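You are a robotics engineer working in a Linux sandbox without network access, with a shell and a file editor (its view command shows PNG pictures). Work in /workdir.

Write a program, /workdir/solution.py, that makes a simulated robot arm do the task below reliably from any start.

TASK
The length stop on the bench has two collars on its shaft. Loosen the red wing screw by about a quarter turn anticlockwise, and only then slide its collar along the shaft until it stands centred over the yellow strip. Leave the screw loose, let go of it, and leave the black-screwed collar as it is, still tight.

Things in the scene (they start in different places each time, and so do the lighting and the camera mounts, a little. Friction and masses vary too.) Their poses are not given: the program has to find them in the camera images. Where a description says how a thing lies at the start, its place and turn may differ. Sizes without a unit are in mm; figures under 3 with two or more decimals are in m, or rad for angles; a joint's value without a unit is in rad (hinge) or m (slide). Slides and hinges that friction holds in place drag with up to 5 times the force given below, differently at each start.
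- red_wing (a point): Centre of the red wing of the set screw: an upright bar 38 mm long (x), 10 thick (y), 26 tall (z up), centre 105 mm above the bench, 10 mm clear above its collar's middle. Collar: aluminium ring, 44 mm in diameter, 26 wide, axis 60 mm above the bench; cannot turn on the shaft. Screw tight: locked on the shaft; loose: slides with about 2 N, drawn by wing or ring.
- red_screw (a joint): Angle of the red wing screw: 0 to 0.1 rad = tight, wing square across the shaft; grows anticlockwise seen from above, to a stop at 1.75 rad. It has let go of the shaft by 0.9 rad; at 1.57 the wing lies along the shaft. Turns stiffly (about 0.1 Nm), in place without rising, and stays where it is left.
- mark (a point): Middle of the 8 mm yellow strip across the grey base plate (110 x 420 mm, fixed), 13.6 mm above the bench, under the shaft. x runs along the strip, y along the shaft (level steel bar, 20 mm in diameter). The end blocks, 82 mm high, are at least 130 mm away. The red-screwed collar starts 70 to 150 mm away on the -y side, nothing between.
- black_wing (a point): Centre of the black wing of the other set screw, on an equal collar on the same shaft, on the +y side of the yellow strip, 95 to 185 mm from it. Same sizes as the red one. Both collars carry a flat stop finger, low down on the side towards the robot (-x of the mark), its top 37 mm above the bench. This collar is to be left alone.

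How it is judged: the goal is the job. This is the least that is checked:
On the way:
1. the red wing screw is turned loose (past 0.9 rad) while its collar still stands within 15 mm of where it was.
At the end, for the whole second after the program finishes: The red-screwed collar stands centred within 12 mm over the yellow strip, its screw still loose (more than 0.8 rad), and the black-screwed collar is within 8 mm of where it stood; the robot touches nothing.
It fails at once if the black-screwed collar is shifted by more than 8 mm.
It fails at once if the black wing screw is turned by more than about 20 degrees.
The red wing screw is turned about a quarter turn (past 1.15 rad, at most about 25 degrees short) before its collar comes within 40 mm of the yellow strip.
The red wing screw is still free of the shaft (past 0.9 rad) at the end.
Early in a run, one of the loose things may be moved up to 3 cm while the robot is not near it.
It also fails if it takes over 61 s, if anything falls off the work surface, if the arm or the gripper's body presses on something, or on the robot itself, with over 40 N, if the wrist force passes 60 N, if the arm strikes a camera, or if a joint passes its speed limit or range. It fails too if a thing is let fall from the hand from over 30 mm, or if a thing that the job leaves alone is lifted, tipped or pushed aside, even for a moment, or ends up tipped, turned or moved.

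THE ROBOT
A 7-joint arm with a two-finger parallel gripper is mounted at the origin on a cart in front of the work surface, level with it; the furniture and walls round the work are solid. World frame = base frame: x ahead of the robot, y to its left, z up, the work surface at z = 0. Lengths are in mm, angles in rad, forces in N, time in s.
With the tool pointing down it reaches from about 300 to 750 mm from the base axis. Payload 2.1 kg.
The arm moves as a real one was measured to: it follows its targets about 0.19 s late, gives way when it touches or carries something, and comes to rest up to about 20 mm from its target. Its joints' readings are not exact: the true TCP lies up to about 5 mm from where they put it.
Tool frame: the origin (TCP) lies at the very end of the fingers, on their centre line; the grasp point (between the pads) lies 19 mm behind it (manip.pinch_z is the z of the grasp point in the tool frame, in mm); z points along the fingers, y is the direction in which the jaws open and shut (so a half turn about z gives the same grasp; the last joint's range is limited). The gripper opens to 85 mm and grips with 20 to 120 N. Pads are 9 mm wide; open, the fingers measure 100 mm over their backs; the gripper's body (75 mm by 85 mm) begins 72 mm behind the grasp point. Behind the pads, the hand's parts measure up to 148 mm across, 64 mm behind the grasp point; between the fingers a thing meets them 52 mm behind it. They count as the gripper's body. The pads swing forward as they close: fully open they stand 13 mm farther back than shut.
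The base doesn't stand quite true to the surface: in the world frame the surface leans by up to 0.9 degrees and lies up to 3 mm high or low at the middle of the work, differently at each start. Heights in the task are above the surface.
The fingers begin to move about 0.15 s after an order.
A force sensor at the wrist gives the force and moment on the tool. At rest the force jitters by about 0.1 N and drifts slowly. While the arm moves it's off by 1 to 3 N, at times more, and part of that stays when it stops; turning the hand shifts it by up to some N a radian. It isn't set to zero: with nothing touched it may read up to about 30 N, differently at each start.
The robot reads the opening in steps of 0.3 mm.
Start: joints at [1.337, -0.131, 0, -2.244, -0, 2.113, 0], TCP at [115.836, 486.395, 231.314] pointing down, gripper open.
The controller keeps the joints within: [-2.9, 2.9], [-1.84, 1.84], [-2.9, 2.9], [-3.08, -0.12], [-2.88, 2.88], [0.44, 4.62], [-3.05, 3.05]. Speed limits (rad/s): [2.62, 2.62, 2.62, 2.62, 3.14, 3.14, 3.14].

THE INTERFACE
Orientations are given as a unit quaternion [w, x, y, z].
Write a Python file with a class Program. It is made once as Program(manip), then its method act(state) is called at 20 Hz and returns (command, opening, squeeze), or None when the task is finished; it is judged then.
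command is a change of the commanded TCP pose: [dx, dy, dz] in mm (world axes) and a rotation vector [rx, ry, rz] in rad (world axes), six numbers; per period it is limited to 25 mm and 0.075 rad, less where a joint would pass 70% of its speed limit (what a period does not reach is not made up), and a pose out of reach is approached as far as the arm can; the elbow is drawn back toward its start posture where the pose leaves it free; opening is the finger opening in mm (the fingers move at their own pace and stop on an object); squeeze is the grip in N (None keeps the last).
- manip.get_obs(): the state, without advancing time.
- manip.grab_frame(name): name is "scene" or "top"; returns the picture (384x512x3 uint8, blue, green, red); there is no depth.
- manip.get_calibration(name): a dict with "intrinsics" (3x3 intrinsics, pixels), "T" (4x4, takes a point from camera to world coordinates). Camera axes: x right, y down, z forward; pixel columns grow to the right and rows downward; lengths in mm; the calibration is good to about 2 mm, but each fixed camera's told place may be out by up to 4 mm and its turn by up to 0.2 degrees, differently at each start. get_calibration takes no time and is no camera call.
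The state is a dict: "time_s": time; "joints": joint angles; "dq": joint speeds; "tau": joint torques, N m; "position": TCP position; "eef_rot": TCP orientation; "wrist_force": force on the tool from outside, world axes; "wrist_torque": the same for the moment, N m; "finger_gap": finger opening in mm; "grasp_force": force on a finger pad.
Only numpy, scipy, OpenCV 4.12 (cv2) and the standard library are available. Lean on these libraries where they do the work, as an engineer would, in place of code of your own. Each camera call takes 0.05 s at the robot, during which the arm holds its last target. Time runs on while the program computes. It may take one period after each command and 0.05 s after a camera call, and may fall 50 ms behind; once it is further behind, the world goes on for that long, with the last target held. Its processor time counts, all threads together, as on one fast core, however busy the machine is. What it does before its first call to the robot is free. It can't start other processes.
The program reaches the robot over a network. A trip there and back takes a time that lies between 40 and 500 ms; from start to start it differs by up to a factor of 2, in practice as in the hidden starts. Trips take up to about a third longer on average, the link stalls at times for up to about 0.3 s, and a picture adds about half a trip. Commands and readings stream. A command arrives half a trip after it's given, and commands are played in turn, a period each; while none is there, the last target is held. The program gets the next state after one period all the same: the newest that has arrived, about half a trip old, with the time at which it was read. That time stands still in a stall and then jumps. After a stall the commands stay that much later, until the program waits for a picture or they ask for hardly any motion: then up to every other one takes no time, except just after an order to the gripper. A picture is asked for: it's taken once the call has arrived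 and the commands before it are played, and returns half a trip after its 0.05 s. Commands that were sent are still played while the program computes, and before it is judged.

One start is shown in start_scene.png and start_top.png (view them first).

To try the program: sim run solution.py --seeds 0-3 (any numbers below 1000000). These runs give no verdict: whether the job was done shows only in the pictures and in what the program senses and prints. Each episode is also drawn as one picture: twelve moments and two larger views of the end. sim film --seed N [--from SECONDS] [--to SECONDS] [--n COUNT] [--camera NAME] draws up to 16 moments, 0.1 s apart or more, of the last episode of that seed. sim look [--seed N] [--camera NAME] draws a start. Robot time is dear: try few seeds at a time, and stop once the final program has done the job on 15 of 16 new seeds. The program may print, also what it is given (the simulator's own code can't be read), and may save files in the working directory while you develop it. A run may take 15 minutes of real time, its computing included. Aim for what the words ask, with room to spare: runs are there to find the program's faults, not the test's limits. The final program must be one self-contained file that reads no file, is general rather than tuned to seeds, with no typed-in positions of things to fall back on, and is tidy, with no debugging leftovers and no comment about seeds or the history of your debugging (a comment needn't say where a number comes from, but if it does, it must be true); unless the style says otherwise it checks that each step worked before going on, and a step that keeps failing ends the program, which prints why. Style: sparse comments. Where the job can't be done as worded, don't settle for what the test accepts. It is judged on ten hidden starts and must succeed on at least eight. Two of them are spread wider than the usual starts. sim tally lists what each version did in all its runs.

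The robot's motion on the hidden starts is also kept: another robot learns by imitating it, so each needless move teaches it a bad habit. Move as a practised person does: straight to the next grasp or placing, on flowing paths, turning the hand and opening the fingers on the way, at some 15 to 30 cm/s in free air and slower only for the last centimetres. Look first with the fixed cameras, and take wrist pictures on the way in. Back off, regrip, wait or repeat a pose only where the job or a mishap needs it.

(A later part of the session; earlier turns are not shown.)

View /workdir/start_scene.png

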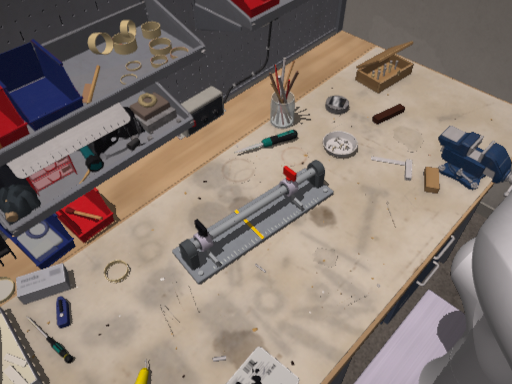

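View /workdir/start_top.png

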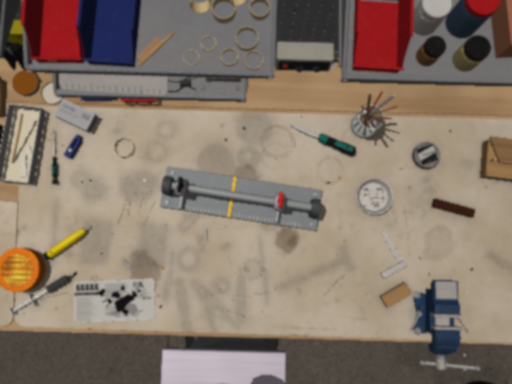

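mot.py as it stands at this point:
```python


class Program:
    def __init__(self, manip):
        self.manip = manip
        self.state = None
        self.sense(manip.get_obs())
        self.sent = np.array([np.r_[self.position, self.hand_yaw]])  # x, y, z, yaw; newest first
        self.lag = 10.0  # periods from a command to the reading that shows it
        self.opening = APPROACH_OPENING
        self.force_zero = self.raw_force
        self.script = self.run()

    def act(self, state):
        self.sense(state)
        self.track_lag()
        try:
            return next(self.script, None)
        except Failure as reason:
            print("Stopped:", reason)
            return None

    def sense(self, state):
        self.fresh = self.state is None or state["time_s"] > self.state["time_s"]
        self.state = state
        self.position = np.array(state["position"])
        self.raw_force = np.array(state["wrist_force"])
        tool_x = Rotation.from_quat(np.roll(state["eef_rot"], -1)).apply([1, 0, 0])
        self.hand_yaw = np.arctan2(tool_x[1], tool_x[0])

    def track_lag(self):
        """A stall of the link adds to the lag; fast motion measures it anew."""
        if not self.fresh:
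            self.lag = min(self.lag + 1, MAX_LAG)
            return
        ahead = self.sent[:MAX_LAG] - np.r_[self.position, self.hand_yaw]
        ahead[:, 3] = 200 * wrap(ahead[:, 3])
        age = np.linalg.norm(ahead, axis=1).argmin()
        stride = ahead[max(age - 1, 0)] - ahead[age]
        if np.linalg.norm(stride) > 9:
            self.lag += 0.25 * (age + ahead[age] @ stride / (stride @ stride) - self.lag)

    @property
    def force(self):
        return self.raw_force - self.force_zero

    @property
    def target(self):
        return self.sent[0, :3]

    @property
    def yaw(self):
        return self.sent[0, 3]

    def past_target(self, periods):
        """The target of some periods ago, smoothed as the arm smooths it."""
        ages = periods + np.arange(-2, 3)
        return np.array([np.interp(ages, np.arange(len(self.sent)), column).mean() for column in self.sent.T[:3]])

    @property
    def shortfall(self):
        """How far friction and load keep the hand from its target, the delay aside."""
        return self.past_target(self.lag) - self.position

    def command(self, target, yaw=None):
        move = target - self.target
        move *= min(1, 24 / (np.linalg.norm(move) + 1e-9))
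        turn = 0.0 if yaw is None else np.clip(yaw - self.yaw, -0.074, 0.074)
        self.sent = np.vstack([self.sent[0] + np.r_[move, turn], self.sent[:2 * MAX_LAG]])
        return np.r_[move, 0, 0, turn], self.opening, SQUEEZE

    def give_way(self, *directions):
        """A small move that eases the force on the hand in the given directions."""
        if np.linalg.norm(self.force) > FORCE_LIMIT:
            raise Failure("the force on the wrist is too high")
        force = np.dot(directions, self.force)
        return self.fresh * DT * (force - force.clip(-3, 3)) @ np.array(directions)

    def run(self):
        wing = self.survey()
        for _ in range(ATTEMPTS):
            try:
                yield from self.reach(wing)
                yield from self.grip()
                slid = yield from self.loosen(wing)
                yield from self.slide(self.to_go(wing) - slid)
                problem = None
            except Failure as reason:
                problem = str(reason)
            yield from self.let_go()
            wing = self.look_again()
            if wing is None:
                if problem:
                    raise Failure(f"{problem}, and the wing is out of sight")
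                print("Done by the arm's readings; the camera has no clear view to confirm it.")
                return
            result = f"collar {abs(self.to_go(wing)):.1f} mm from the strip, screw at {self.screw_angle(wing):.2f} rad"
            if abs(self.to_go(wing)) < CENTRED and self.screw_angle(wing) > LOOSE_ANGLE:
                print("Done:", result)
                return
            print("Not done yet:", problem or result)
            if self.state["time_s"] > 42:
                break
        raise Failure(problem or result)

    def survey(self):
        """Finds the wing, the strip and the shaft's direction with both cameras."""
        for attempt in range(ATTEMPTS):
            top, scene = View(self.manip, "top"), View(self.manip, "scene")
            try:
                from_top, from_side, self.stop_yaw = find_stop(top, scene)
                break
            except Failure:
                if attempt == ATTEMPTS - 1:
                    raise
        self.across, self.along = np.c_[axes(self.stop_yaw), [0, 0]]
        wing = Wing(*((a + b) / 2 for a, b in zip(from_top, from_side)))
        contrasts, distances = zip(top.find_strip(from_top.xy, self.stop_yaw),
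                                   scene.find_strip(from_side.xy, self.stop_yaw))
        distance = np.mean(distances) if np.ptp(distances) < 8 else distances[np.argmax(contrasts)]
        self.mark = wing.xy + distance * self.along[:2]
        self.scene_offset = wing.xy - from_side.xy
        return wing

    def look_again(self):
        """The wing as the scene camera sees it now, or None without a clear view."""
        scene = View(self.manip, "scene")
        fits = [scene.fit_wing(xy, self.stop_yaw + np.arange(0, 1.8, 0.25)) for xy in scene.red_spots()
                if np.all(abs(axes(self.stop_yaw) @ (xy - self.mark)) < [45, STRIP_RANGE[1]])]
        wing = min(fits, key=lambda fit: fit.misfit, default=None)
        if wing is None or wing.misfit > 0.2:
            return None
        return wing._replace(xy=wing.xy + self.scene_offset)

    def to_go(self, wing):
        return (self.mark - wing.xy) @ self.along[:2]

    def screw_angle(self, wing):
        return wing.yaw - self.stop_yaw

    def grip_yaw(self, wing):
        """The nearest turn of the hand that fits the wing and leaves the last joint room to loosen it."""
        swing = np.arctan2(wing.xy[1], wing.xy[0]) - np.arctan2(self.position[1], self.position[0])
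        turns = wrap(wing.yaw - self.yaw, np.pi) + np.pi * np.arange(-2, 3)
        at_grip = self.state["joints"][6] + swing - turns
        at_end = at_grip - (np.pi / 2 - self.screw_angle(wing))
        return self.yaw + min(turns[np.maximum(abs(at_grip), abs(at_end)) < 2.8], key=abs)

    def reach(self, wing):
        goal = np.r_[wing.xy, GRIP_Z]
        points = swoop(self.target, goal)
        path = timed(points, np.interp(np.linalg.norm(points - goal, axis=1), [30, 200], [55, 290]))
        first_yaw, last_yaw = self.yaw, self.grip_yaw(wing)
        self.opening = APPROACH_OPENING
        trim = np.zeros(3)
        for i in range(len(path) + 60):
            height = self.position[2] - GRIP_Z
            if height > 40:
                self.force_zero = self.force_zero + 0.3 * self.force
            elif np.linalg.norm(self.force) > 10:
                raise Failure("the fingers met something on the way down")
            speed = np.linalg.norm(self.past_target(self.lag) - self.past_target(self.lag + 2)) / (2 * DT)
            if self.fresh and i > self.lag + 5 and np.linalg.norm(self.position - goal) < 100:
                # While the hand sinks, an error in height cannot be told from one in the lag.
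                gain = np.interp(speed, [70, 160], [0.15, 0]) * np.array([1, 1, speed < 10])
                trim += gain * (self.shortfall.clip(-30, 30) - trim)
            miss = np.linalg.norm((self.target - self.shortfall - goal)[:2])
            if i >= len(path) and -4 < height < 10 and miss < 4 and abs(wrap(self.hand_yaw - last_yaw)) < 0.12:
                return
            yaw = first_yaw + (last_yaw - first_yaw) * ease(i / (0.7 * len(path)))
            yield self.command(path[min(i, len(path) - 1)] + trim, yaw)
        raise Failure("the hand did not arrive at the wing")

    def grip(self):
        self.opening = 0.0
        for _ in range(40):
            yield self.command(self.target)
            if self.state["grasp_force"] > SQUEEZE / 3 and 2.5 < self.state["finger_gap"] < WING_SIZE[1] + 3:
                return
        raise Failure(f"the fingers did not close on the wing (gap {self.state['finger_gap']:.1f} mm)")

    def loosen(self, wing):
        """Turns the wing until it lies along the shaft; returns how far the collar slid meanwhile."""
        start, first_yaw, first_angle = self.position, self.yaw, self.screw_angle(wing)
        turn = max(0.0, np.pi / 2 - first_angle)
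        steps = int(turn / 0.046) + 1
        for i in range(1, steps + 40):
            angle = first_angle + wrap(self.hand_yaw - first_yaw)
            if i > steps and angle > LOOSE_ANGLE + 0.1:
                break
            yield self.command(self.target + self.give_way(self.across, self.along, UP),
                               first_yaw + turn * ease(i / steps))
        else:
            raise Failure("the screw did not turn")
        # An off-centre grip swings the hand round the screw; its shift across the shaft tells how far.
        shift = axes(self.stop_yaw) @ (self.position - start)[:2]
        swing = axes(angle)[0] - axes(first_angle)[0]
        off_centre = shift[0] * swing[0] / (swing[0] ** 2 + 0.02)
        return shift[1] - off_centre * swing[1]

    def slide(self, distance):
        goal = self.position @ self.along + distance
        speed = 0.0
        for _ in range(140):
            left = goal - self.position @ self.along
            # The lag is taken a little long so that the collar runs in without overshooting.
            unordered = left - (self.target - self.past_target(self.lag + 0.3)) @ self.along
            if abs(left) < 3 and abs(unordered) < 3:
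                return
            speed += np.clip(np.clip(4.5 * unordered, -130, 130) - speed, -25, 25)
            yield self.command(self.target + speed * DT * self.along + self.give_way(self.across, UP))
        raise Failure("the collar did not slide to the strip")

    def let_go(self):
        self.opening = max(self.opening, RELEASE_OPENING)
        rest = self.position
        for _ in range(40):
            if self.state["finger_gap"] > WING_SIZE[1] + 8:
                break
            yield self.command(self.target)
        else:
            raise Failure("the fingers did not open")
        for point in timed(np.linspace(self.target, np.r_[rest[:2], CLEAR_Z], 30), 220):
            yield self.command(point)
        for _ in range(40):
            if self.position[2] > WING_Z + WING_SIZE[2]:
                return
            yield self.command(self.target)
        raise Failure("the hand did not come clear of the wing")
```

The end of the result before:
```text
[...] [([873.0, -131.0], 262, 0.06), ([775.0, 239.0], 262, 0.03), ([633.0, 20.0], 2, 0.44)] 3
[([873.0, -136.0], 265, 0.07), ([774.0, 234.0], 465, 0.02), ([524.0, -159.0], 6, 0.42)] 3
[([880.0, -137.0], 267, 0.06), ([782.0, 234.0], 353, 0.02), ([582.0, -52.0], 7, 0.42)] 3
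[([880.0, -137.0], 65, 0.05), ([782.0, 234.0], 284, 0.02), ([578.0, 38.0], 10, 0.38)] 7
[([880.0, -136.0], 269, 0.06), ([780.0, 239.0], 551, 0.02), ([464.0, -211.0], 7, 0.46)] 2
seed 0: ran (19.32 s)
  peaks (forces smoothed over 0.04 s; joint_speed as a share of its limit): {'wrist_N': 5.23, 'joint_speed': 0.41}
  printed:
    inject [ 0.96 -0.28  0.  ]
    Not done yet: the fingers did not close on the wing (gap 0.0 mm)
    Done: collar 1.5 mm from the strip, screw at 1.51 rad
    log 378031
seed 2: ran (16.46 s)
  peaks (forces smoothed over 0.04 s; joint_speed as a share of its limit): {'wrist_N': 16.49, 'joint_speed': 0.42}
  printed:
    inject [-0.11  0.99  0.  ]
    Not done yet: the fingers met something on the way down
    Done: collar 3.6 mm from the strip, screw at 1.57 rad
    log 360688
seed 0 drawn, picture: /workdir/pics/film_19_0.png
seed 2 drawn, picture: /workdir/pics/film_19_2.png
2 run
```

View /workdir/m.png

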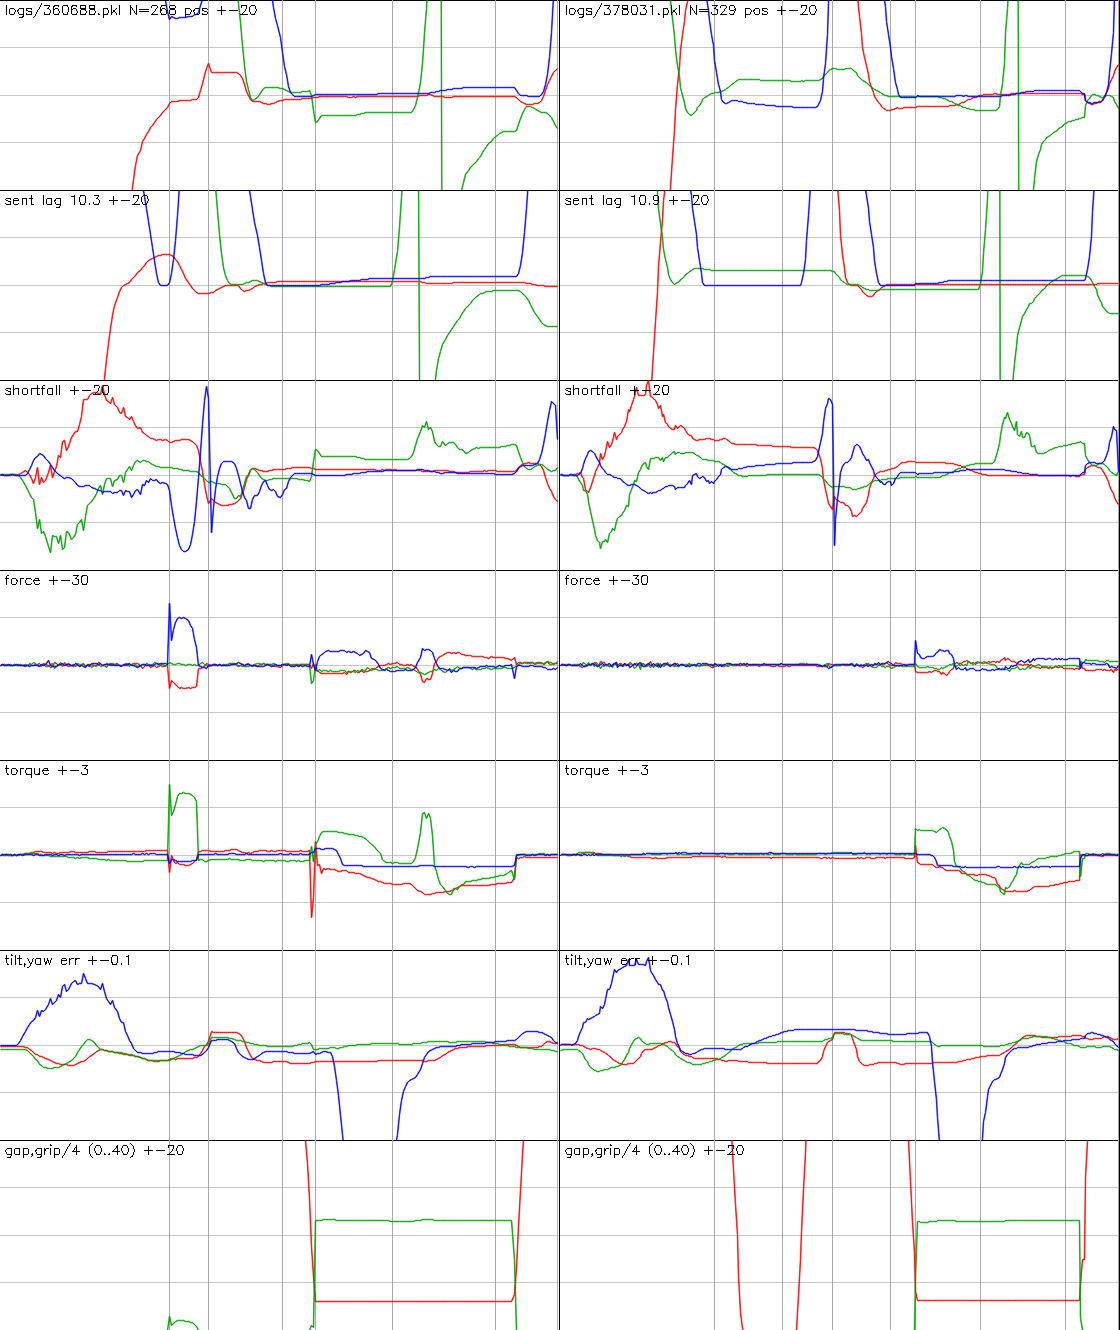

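```bash
cd /workdir; python3 - <<'E'
s=open('mot.py').read()
s=s.replace("""        for i in range(1, steps + 40):
""","""        for i in range(1, steps + 40):
            if i < self.lag / 2:  # the jolt of the grip dies down before the turn shows in the readings
                start = self.position
""")
open('mot.py','w').write(s)
E
cat vis.py mot.py > solution.py; sim run solution.py --seeds 100-105
```

```text
seed 100: ran (13.33 s)
  peaks (forces smoothed over 0.04 s; joint_speed as a share of its limit): {'wrist_N': 9.07, 'joint_speed': 0.4}
  printed:
    Done: collar 0.8 mm from the strip, screw at 1.57 rad
seed 101: ran (14.1 s)
  peaks (forces smoothed over 0.04 s; joint_speed as a share of its limit): {'wrist_N': 8.0, 'joint_speed': 0.43}
  printed:
    Done: collar 0.3 mm from the strip, screw at 1.62 rad
seed 102: ran (14.2 s)
  peaks (forces smoothed over 0.04 s; joint_speed as a share of its limit): {'wrist_N': 12.21, 'joint_speed': 0.42}
  printed:
    Done: collar 0.6 mm from the strip, screw at 1.55 rad
seed 103: ran (12.7 s)
  peaks (forces smoothed over 0.04 s; joint_speed as a share of its limit): {'wrist_N': 9.17, 'joint_speed': 0.4}
  printed:
    Done: collar 0.0 mm from the strip, screw at 1.56 rad
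seed 104: ran (12.75 s)
  peaks (forces smoothed over 0.04 s; joint_speed as a share of its limit): {'wrist_N': 8.51, 'joint_speed': 0.41}
  printed:
    Done: collar 0.7 mm from the strip, screw at 1.57 rad
seed 105: ran (13.48 s)
  peaks (forces smoothed over 0.04 s; joint_speed as a share of its limit): {'wrist_N': 9.69, 'joint_speed': 0.41}
  printed:
    Done: collar 1.8 mm from the strip, screw at 1.54 rad
seed 100 drawn, picture: /workdir/pics/film_25_100.png
seed 101 drawn, picture: /workdir/pics/film_25_101.png
seed 102 drawn, picture: /workdir/pics/film_25_102.png
seed 103 drawn, picture: /workdir/pics/film_25_103.png
seed 104 drawn, picture: /workdir/pics/film_25_104.png
seed 105 drawn, picture: /workdir/pics/film_25_105.png
6 run
```

```bash
cd /workdir; sim tally; cat vis.py mot.py | cmp - solution.py && echo same; ls pics
```

View /workdir/pics/film_25_102.png

```text
version 1, probe.py: 8 runs, on seeds 0-7; peak wrist force 0 N, highest fall 0 mm, largest shift of a thing to be left alone 0 mm
version 2, dev.py: 3 runs, on seeds 0-2; peak wrist force 14 N, highest fall 0 mm, largest shift of a thing to be left alone 0 mm
version 3, dev.py: 3 runs, on seeds 3-5; peak wrist force 12 N, highest fall 0 mm, largest shift of a thing to be left alone 0 mm
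version 4, dev.py: 3 runs, on seeds 4,6-7; peak wrist force 10 N, highest fall 0 mm, largest shift of a thing to be left alone 0 mm
version 5, dev_inject.py: 2 runs, on seeds 0,2; peak wrist force 16 N, highest fall 0 mm, largest shift of a thing to be left alone 0 mm
version 6, solution.py as it stands: 6 runs, on seeds 100-105; peak wrist force 12 N, highest fall 0 mm, largest shift of a thing to be left alone 0 mm
same
film_11_0.png
film_11_1.png
film_11_2.png
film_14_3.png
film_14_4.png
film_14_5.png
film_17_4.png
film_17_6.png
film_17_7.png
film_19_0.png
film_19_2.png
film_25_100.png
film_25_101.png
film_25_102.png
film_25_103.png
film_25_104.png
film_25_105.png
```

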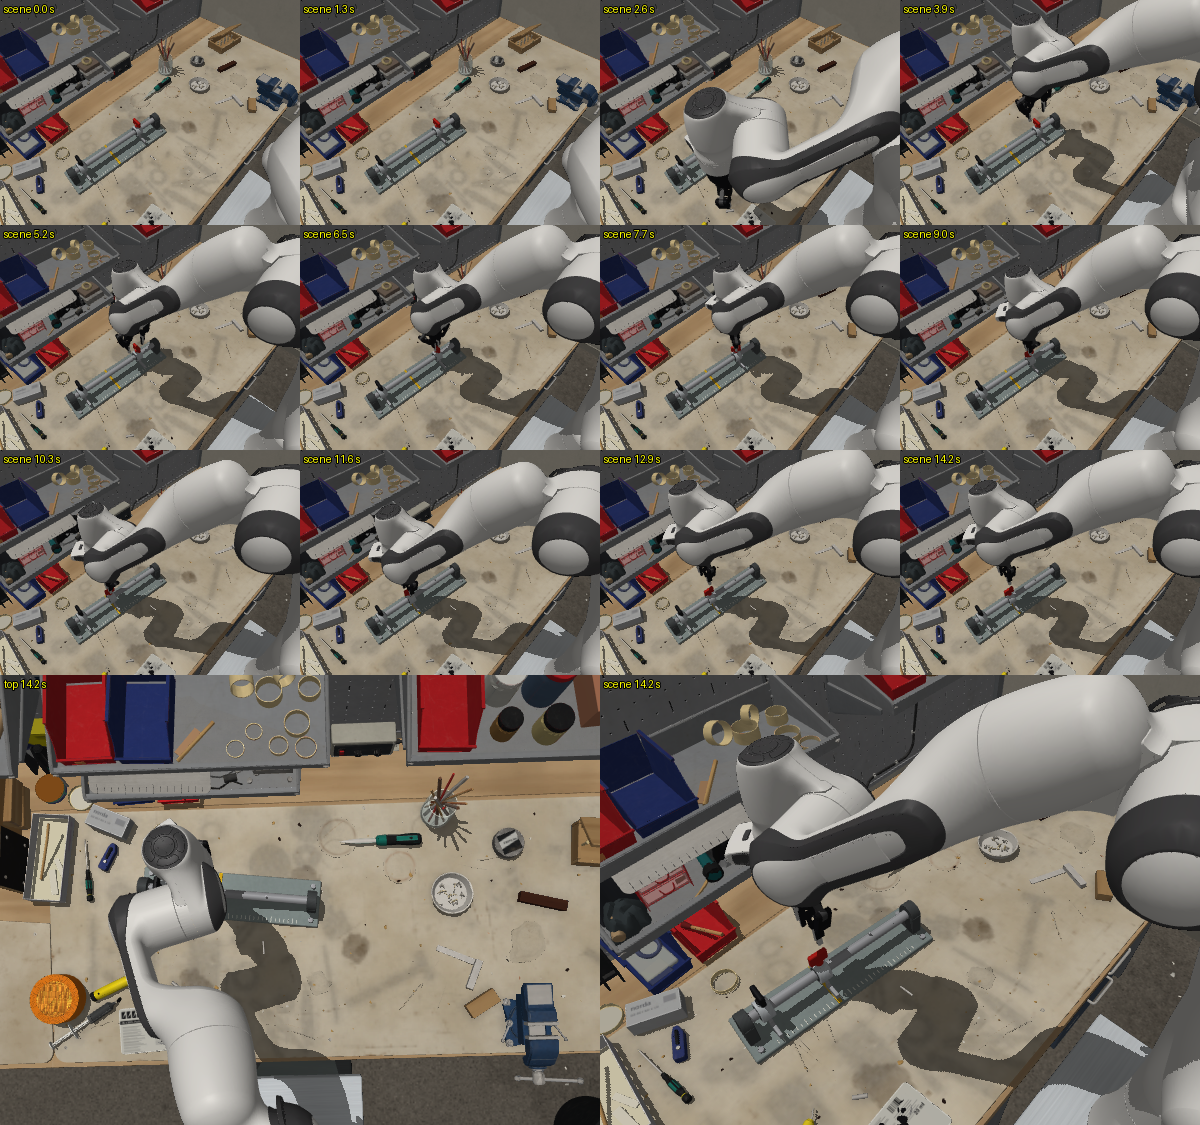

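```bash
cd /workdir; sim run solution.py --seeds 106-110 | grep -v drawn; sim run solution.py --seeds 111-115 | grep -v drawn; sim tally | tail -1
python3 - <<'E'
import cv2,glob,numpy as np
t=[]
for s in range(100,116):
    im=cv2.imread(glob.glob(f'pics/film_*_{s}.png')[0])[830:1100,700:1040]
    im=cv2.resize(im,None,fx=1.4,fy=1.4,interpolation=cv2.INTER_CUBIC); cv2.putText(im,str(s),(400,365),0,.8,(255,255,255),2); t.append(im)
cv2.imwrite('m.png',np.vstack([np.hstack(t[i:i+4]) for i in range(0,16,4)]))
E
```

View /workdir/m.png

```bash
cd /workdir; cat solution.py
```

```text
seed 106: ran (14.12 s)
  peaks (forces smoothed over 0.04 s; joint_speed as a share of its limit): {'wrist_N': 9.36, 'joint_speed': 0.4}
  printed:
    Done: collar 1.4 mm from the strip, screw at 1.55 rad
seed 107: ran (15.11 s)
  peaks (forces smoothed over 0.04 s; joint_speed as a share of its limit): {'wrist_N': 6.71, 'joint_speed': 0.42}
  printed:
    Done: collar 1.0 mm from the strip, screw at 1.62 rad
seed 108: ran (12.67 s)
  peaks (forces smoothed over 0.04 s; joint_speed as a share of its limit): {'wrist_N': 7.74, 'joint_speed': 0.41}
  printed:
    Done: collar 0.7 mm from the strip, screw at 1.54 rad
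seed 109: ran (14.37 s)
  peaks (forces smoothed over 0.04 s; joint_speed as a share of its limit): {'wrist_N': 8.0, 'joint_speed': 0.4}
  printed:
    Done: collar 0.0 mm from the strip, screw at 1.57 rad
seed 110: ran (13.92 s)
  peaks (forces smoothed over 0.04 s; joint_speed as a share of its limit): {'wrist_N': 7.59, 'joint_speed': 0.41}
  printed:
    Done: collar 1.0 mm from the strip, screw at 1.52 rad
5 run
seed 111: ran (15.65 s)
  peaks (forces smoothed over 0.04 s; joint_speed as a share of its limit): {'wrist_N': 9.25, 'joint_speed': 0.4}
  printed:
    Done: collar 1.3 mm from the strip, screw at 1.55 rad
seed 112: ran (13.07 s)
  peaks (forces smoothed over 0.04 s; joint_speed as a share of its limit): {'wrist_N': 12.44, 'joint_speed': 0.42}
  printed:
    Done: collar 0.8 mm from the strip, screw at 1.57 rad
seed 113: ran (13.02 s)
  peaks (forces smoothed over 0.04 s; joint_speed as a share of its limit): {'wrist_N': 10.76, 'joint_speed': 0.42}
  printed:
    Done: collar 0.1 mm from the strip, screw at 1.56 rad
seed 114: ran (13.47 s)
  peaks (forces smoothed over 0.04 s; joint_speed as a share of its limit): {'wrist_N': 8.45, 'joint_speed': 0.4}
  printed:
    Done: collar 0.3 mm from the strip, screw at 1.62 rad
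seed 115: ran (14.09 s)
  peaks (forces smoothed over 0.04 s; joint_speed as a share of its limit): {'wrist_N': 8.25, 'joint_speed': 0.4}
  printed:
    Done: collar 1.1 mm from the strip, screw at 1.58 rad
5 run
version 6, solution.py as it stands: 16 runs, on seeds 100-115; peak wrist force 12 N, highest fall 0 mm, largest shift of a thing to be left alone 0 mm
```

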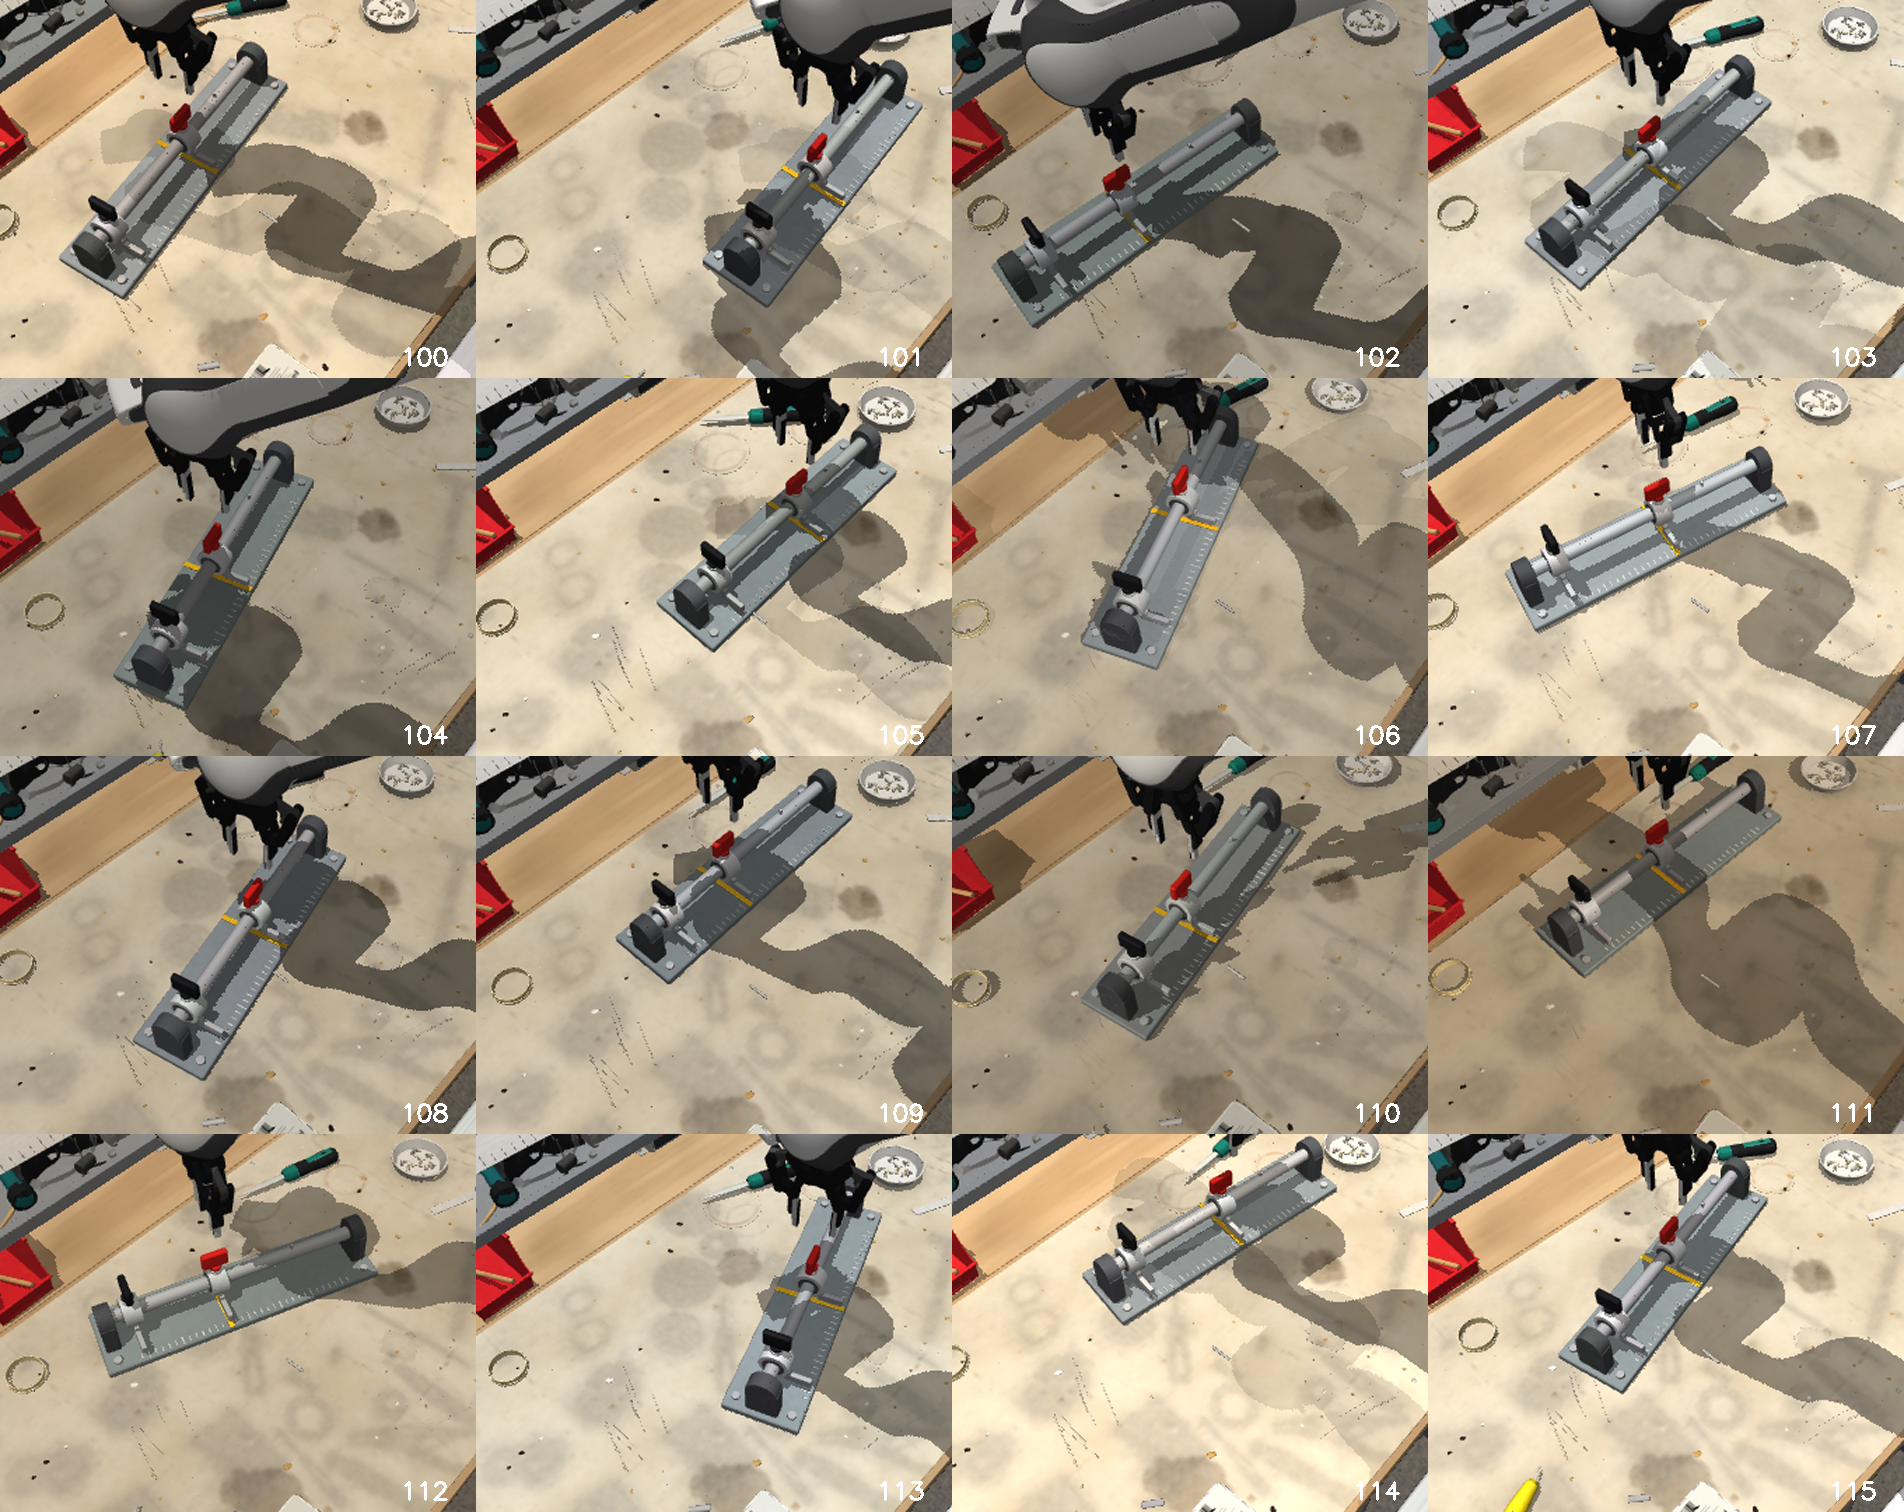

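```text
"""Loosen the red wing screw of the length stop and slide its collar over the yellow strip."""
from collections import namedtuple

import cv2
import numpy as np
from scipy.interpolate import CubicHermiteSpline
from scipy.ndimage import map_coordinates
from scipy.optimize import least_squares, minimize_scalar
from scipy.spatial.transform import Rotation
from scipy.special import expit

WING_SIZE = np.array([38.0, 10.0, 26.0])
WING_Z = 105.0
WING_ROUNDING = 1.2
HUB_RADIUS = 6.5
HUB_HEIGHT = 10.0
MARK_Z = 13.6
STRIP_RANGE = (40, 190)

DT = 0.05
MAX_LAG = 26
UP = np.array([0.0, 0.0, 1.0])
GRIP_Z = 100.0
CLEAR_Z = 175.0
APPROACH_OPENING = 56.0
RELEASE_OPENING = 45.0
SQUEEZE = 90.0
LOOSE_ANGLE = 1.3
CENTRED = 7.0
FORCE_LIMIT = 35.0
ATTEMPTS = 3

Wing = namedtuple("Wing", "xy yaw misfit")


class Failure(Exception):
    """A step did not work."""


def axes(yaw):
    """Rows are the x and y directions of a frame turned by yaw."""
    c, s = np.cos(yaw), np.sin(yaw)
    return np.array([[c, s], [-s, c]])


def wrap(angle, period=2 * np.pi):
    return (angle + period / 2) % period - period / 2


def ease(u):
    u = np.clip(u, 0, 1)
    return u * u * (3 - 2 * u)


def timed(points, limits, acceleration=500.0):
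    """Resamples a path to one point a period, from rest to rest, within the speed limits."""
    ds = np.linalg.norm(np.diff(points, axis=0), axis=1) + 1e-9
    s = np.r_[0, np.cumsum(ds)]
    limits = np.r_[0, np.broadcast_to(limits, s.shape)[1:-1], 0]
    speed = np.sqrt((limits ** 2 + 2 * acceleration * abs(s[:, None] - s)).min(1))
    t = np.r_[0, np.cumsum(2 * ds / (speed[1:] + speed[:-1]))]
    covered = CubicHermiteSpline(t, s, speed)(np.linspace(0, t[-1], int(np.ceil(t[-1] / DT)) + 1)[1:])
    return np.column_stack([np.interp(covered, s, column) for column in points.T])


def swoop(start, end):
    """A path that runs to above end and curves into a vertical descent."""
    corner, low = end + 100 * UP, end + 45 * UP
    if np.linalg.norm((start - end)[:2]) < 130:
        corner[2] = max(start[2], low[2])
    entry = corner + (start - corner) * min(0.9, 130 / (np.linalg.norm(start - corner) + 1e-9))
    u = np.linspace(0, 1, 40)[1:-1, None]
    bend = (1 - u) ** 2 * entry + 2 * u * (1 - u) * corner + u ** 2 * low
    return np.vstack([np.linspace(start, entry, 80), bend, np.linspace(low, end, 25)])


class View:
    """One picture with its calibration."""

    BAR = np.array([[x, y, z] for x in (-1, 1) for y in (-1, 1) for z in (-1, 1)]) * (WING_SIZE / 2 - WING_ROUNDING)
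    HUB = np.array([[HUB_RADIUS * np.cos(a), HUB_RADIUS * np.sin(a), -WING_SIZE[2] / 2 - drop]
                    for a in np.arange(12) * np.pi / 6 for drop in (0, HUB_HEIGHT)])

    def __init__(self, manip, name):
        calibration = manip.get_calibration(name)
        self.K, self.T = np.array(calibration["intrinsics"]), np.array(calibration["T"])
        b, g, r = cv2.split(manip.grab_frame(name).astype(np.float32))
        self.grey = (b + g + r) / 3
        self.red = (r - np.maximum(g, b) - abs(g - b)) / (r + 20)
        self.yellow = (np.minimum(r, g) - b) / (np.minimum(r, g) + 20)

    def project(self, points):
        q = (points - self.T[:3, 3]) @ self.T[:3, :3] @ self.K.T
        return q[..., :2] / q[..., 2:]

    def unproject(self, pixel, z):
        ray = self.T[:3, :3] @ np.linalg.solve(self.K, np.r_[pixel, 1])
        return self.T[:2, 3] + ray[:2] * (z - self.T[2, 3]) / ray[2]

    def plate_grid(self, channel, origin, yaw, xs, ys):
        """Samples a channel at the height of the base plate; the result is indexed [x, y]."""
        xy = origin + np.stack(np.meshgrid(xs, ys, indexing="ij"), -1) @ axes(yaw)
        uv = self.project(np.dstack([xy, np.full(xy.shape[:2], MARK_Z)]))
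        return map_coordinates(channel, [uv[..., 1], uv[..., 0]], order=1, mode="nearest")

    def red_spots(self):
        """Places, at wing height, of the red blobs of about a wing's size."""
        _, _, stats, centres = cv2.connectedComponentsWithStats((self.red > 0.25).astype(np.uint8))
        spots = []
        for area, centre in zip(stats[1:, cv2.CC_STAT_AREA], centres[1:]):
            xy = self.unproject(centre, WING_Z)
            mm_per_pixel = (np.r_[xy, WING_Z] - self.T[:3, 3]) @ self.T[:3, 2] / self.K[0, 0]
            if 150 < area * mm_per_pixel ** 2 < 2000:
                spots.append(xy)
        return spots

    def silhouette(self, pose, pixels):
        """Soft outline of the screw at pose = (x, y, yaw), evaluated at the pixels."""
        inside = []
        for part in (self.BAR, self.HUB):
            uv = self.project(np.c_[pose[:2] + part[:, :2] @ axes(pose[2]), WING_Z + part[:, 2]])
            hull = uv[cv2.convexHull(uv.astype(np.float32), returnPoints=False).ravel()]
            normals = (np.roll(hull, -1, axis=0) - hull)[:, ::-1] * [-1, 1]
            normals /= np.linalg.norm(normals, axis=1, keepdims=True)
            inside.append((pixels @ normals.T - (hull * normals).sum(1)).min(1))
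        return expit(4 * np.maximum(*inside))

    def fit_wing(self, xy, yaws):
        """Fits the screw's outline to the red blob at xy, starting from the best of the yaws."""
        pixels = np.rint(self.project(np.r_[xy, WING_Z])).astype(int) + np.mgrid[-15:16, -15:16].reshape(2, -1).T
        red = map_coordinates(self.red, pixels.T[::-1], order=0)
        seen = expit(12 * (red / max(np.percentile(red, 97), 0.3) - 0.5))

        def residual(pose):
            return self.silhouette(pose, pixels) - seen

        start = min((np.r_[xy, yaw] for yaw in yaws), key=lambda pose: np.sum(residual(pose) ** 2))
        fit = least_squares(residual, start, x_scale=[1, 1, 0.05], ftol=1e-3, max_nfev=15)
        return Wing(fit.x[:2], fit.x[2], 2 * fit.cost / seen.sum())

    def find_strip(self, origin, yaw):
        """Contrast of the best strip across the shaft through origin, and its distance along it."""
        ys = np.arange(STRIP_RANGE[0] - 10, STRIP_RANGE[1] + 11, 2.0)
        patch = self.plate_grid(self.yellow, origin, yaw, np.arange(-48, 49, 6.0), ys)
        ridge = patch[:, 5:-5] - np.maximum(patch[:, :-10], patch[:, 10:])
        profile = ridge.clip(0).mean(0)
        peak = profile.argmax()
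        weights = (profile - profile[peak] / 3).clip(0) * (abs(np.arange(len(profile)) - peak) < 5) + 1e-9
        return profile[peak], np.average(ys[5:-5], weights=weights)

    def shaft_yaw(self, wing_xy, guess):
        """The turn at which the long edges of plate and shaft line up best."""
        def blur(yaw):
            patch = self.plate_grid(self.grey, wing_xy, yaw, np.arange(-70, 70, 1.5), np.arange(-30, 270, 5.0))
            return -np.sum(np.diff(patch.mean(1)) ** 2)

        coarse = min(guess + np.linspace(-0.12, 0.12, 13), key=blur)
        return minimize_scalar(blur, bounds=(coarse - 0.02, coarse + 0.02), options={"xatol": 5e-4}).x


def find_stop(top, scene):
    """The red wing as seen from the top and from the side, and the turn of the length stop."""
    found = []
    side_spots = scene.red_spots()
    for xy in top.red_spots():
        match = min(side_spots, key=lambda spot: np.linalg.norm(spot - xy), default=None)
        if match is not None and np.linalg.norm(match - xy) < 35:
            contrast, yaw = max((top.find_strip(xy, yaw)[0], yaw) for yaw in np.arange(-np.pi, np.pi, 0.06))
            found.append((contrast, yaw, xy, match))
    if not found:
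        raise Failure("no red wing is seen by both cameras")
    contrast, yaw, top_xy, side_xy = max(found, key=lambda candidate: candidate[0])
    if contrast < 0.15:
        raise Failure("no yellow strip is seen beside the red wing")
    yaw = top.shaft_yaw(top_xy, yaw)
    return top.fit_wing(top_xy, [yaw]), scene.fit_wing(side_xy, [yaw]), yaw


class Program:
    def __init__(self, manip):
        self.manip = manip
        self.state = None
        self.sense(manip.get_obs())
        self.sent = np.array([np.r_[self.position, self.hand_yaw]])  # x, y, z, yaw; newest first
        self.lag = 10.0  # periods from a command to the reading that shows it
        self.opening = APPROACH_OPENING
        self.force_zero = self.raw_force
        self.script = self.run()

    def act(self, state):
        self.sense(state)
        self.track_lag()
        try:
            return next(self.script, None)
        except Failure as reason:
            print("Stopped:", reason)
            return None

    def sense(self, state):
        self.fresh = self.state is None or state["time_s"] > self.state["time_s"]
        self.state = state
        self.position = np.array(state["position"])
        self.raw_force = np.array(state["wrist_force"])
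        tool_x = Rotation.from_quat(np.roll(state["eef_rot"], -1)).apply([1, 0, 0])
        self.hand_yaw = np.arctan2(tool_x[1], tool_x[0])

    def track_lag(self):
        """A stall of the link adds to the lag; fast motion measures it anew."""
        if not self.fresh:
            self.lag = min(self.lag + 1, MAX_LAG)
            return
        ahead = self.sent[:MAX_LAG] - np.r_[self.position, self.hand_yaw]
        ahead[:, 3] = 200 * wrap(ahead[:, 3])
        age = np.linalg.norm(ahead, axis=1).argmin()
        stride = ahead[max(age - 1, 0)] - ahead[age]
        if np.linalg.norm(stride) > 9:
            self.lag += 0.25 * (age + ahead[age] @ stride / (stride @ stride) - self.lag)

    @property
    def force(self):
        return self.raw_force - self.force_zero

    @property
    def target(self):
        return self.sent[0, :3]

    @property
    def yaw(self):
        return self.sent[0, 3]

    def past_target(self, periods):
        """The target of some periods ago, smoothed as the arm smooths it."""
        ages = periods + np.arange(-2, 3)
        return np.array([np.interp(ages, np.arange(len(self.sent)), column).mean() for column in self.sent.T[:3]])

    @property
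    def shortfall(self):
        """How far friction and load keep the hand from its target, the delay aside."""
        return self.past_target(self.lag) - self.position

    def command(self, target, yaw=None):
        move = target - self.target
        move *= min(1, 24 / (np.linalg.norm(move) + 1e-9))
        turn = 0.0 if yaw is None else np.clip(yaw - self.yaw, -0.074, 0.074)
        self.sent = np.vstack([self.sent[0] + np.r_[move, turn], self.sent[:2 * MAX_LAG]])
        return np.r_[move, 0, 0, turn], self.opening, SQUEEZE

    def give_way(self, *directions):
        """A small move that eases the force on the hand in the given directions."""
        if np.linalg.norm(self.force) > FORCE_LIMIT:
            raise Failure("the force on the wrist is too high")
        force = np.dot(directions, self.force)
        return self.fresh * DT * (force - force.clip(-3, 3)) @ np.array(directions)

    def run(self):
        wing = self.survey()
        for _ in range(ATTEMPTS):
            try:
                yield from self.reach(wing)
                yield from self.grip()
                slid = yield from self.loosen(wing)
                yield from self.slide(self.to_go(wing) - slid)
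                problem = None
            except Failure as reason:
                problem = str(reason)
            yield from self.let_go()
            wing = self.look_again()
            if wing is None:
                if problem:
                    raise Failure(f"{problem}, and the wing is out of sight")
                print("Done by the arm's readings; the camera has no clear view to confirm it.")
                return
            result = f"collar {abs(self.to_go(wing)):.1f} mm from the strip, screw at {self.screw_angle(wing):.2f} rad"
            if abs(self.to_go(wing)) < CENTRED and self.screw_angle(wing) > LOOSE_ANGLE:
                print("Done:", result)
                return
            print("Not done yet:", problem or result)
            if self.state["time_s"] > 42:
                break
        raise Failure(problem or result)

    def survey(self):
        """Finds the wing, the strip and the shaft's direction with both cameras."""
        for attempt in range(ATTEMPTS):
            top, scene = View(self.manip, "top"), View(self.manip, "scene")
            try:
                from_top, from_side, self.stop_yaw = find_stop(top, scene)
                break
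            except Failure:
                if attempt == ATTEMPTS - 1:
                    raise
        self.across, self.along = np.c_[axes(self.stop_yaw), [0, 0]]
        wing = Wing(*((a + b) / 2 for a, b in zip(from_top, from_side)))
        contrasts, distances = zip(top.find_strip(from_top.xy, self.stop_yaw),
                                   scene.find_strip(from_side.xy, self.stop_yaw))
        distance = np.mean(distances) if np.ptp(distances) < 8 else distances[np.argmax(contrasts)]
        self.mark = wing.xy + distance * self.along[:2]
        self.scene_offset = wing.xy - from_side.xy
        return wing

    def look_again(self):
        """The wing as the scene camera sees it now, or None without a clear view."""
        scene = View(self.manip, "scene")
        fits = [scene.fit_wing(xy, self.stop_yaw + np.arange(0, 1.8, 0.25)) for xy in scene.red_spots()
                if np.all(abs(axes(self.stop_yaw) @ (xy - self.mark)) < [45, STRIP_RANGE[1]])]
        wing = min(fits, key=lambda fit: fit.misfit, default=None)
        if wing is None or wing.misfit > 0.2:
            return None
        return wing._replace(xy=wing.xy + self.scene_offset)

    def to_go(self, wing):
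        return (self.mark - wing.xy) @ self.along[:2]

    def screw_angle(self, wing):
        return wing.yaw - self.stop_yaw

    def grip_yaw(self, wing):
        """The nearest turn of the hand that fits the wing and leaves the last joint room to loosen it."""
        swing = np.arctan2(wing.xy[1], wing.xy[0]) - np.arctan2(self.position[1], self.position[0])
        turns = wrap(wing.yaw - self.yaw, np.pi) + np.pi * np.arange(-2, 3)
        at_grip = self.state["joints"][6] + swing - turns
        at_end = at_grip - (np.pi / 2 - self.screw_angle(wing))
        return self.yaw + min(turns[np.maximum(abs(at_grip), abs(at_end)) < 2.8], key=abs)

    def reach(self, wing):
        goal = np.r_[wing.xy, GRIP_Z]
        points = swoop(self.target, goal)
        path = timed(points, np.interp(np.linalg.norm(points - goal, axis=1), [30, 200], [55, 290]))
        first_yaw, last_yaw = self.yaw, self.grip_yaw(wing)
        self.opening = APPROACH_OPENING
        trim = np.zeros(3)
        for i in range(len(path) + 60):
            height = self.position[2] - GRIP_Z
            if height > 40:
                self.force_zero = self.force_zero + 0.3 * self.force
            elif np.linalg.norm(self.force) > 10:
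                raise Failure("the fingers met something on the way down")
            speed = np.linalg.norm(self.past_target(self.lag) - self.past_target(self.lag + 2)) / (2 * DT)
            if self.fresh and i > self.lag + 5 and np.linalg.norm(self.position - goal) < 100:
                # While the hand sinks, an error in height cannot be told from one in the lag.
                gain = np.interp(speed, [70, 160], [0.15, 0]) * np.array([1, 1, speed < 10])
                trim += gain * (self.shortfall.clip(-30, 30) - trim)
            miss = np.linalg.norm((self.target - self.shortfall - goal)[:2])
            if i >= len(path) and -4 < height < 10 and miss < 4 and abs(wrap(self.hand_yaw - last_yaw)) < 0.12:
                return
            yaw = first_yaw + (last_yaw - first_yaw) * ease(i / (0.7 * len(path)))
            yield self.command(path[min(i, len(path) - 1)] + trim, yaw)
        raise Failure("the hand did not arrive at the wing")

    def grip(self):
        self.opening = 0.0
        for _ in range(40):
            yield self.command(self.target)
            if self.state["grasp_force"] > SQUEEZE / 3 and 2.5 < self.state["finger_gap"] < WING_SIZE[1] + 3:
                return
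        raise Failure(f"the fingers did not close on the wing (gap {self.state['finger_gap']:.1f} mm)")

    def loosen(self, wing):
        """Turns the wing until it lies along the shaft; returns how far the collar slid meanwhile."""
        start, first_yaw, first_angle = self.position, self.yaw, self.screw_angle(wing)
        turn = max(0.0, np.pi / 2 - first_angle)
        steps = int(turn / 0.046) + 1
        for i in range(1, steps + 40):
            if i < self.lag / 2:  # the jolt of the grip dies down before the turn shows in the readings
                start = self.position
            angle = first_angle + wrap(self.hand_yaw - first_yaw)
            if i > steps and angle > LOOSE_ANGLE + 0.1:
                break
            yield self.command(self.target + self.give_way(self.across, self.along, UP),
                               first_yaw + turn * ease(i / steps))
        else:
            raise Failure("the screw did not turn")
        # An off-centre grip swings the hand round the screw; its shift across the shaft tells how far.
        shift = axes(self.stop_yaw) @ (self.position - start)[:2]
        swing = axes(angle)[0] - axes(first_angle)[0]
        off_centre = shift[0] * swing[0] / (swing[0] ** 2 + 0.02)
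        return shift[1] - off_centre * swing[1]

    def slide(self, distance):
        goal = self.position @ self.along + distance
        speed = 0.0
        for _ in range(140):
            left = goal - self.position @ self.along
            # The lag is taken a little long so that the collar runs in without overshooting.
            unordered = left - (self.target - self.past_target(self.lag + 0.3)) @ self.along
            if abs(left) < 3 and abs(unordered) < 3:
                return
            speed += np.clip(np.clip(4.5 * unordered, -130, 130) - speed, -25, 25)
            yield self.command(self.target + speed * DT * self.along + self.give_way(self.across, UP))
        raise Failure("the collar did not slide to the strip")

    def let_go(self):
        self.opening = max(self.opening, RELEASE_OPENING)
        rest = self.position
        for _ in range(40):
            if self.state["finger_gap"] > WING_SIZE[1] + 8:
                break
            yield self.command(self.target)
        else:
            raise Failure("the fingers did not open")
        for point in timed(np.linspace(self.target, np.r_[rest[:2], CLEAR_Z], 30), 220):
            yield self.command(point)
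        for _ in range(40):
            if self.position[2] > WING_Z + WING_SIZE[2]:
                return
            yield self.command(self.target)
        raise Failure("the hand did not come clear of the wing")
```

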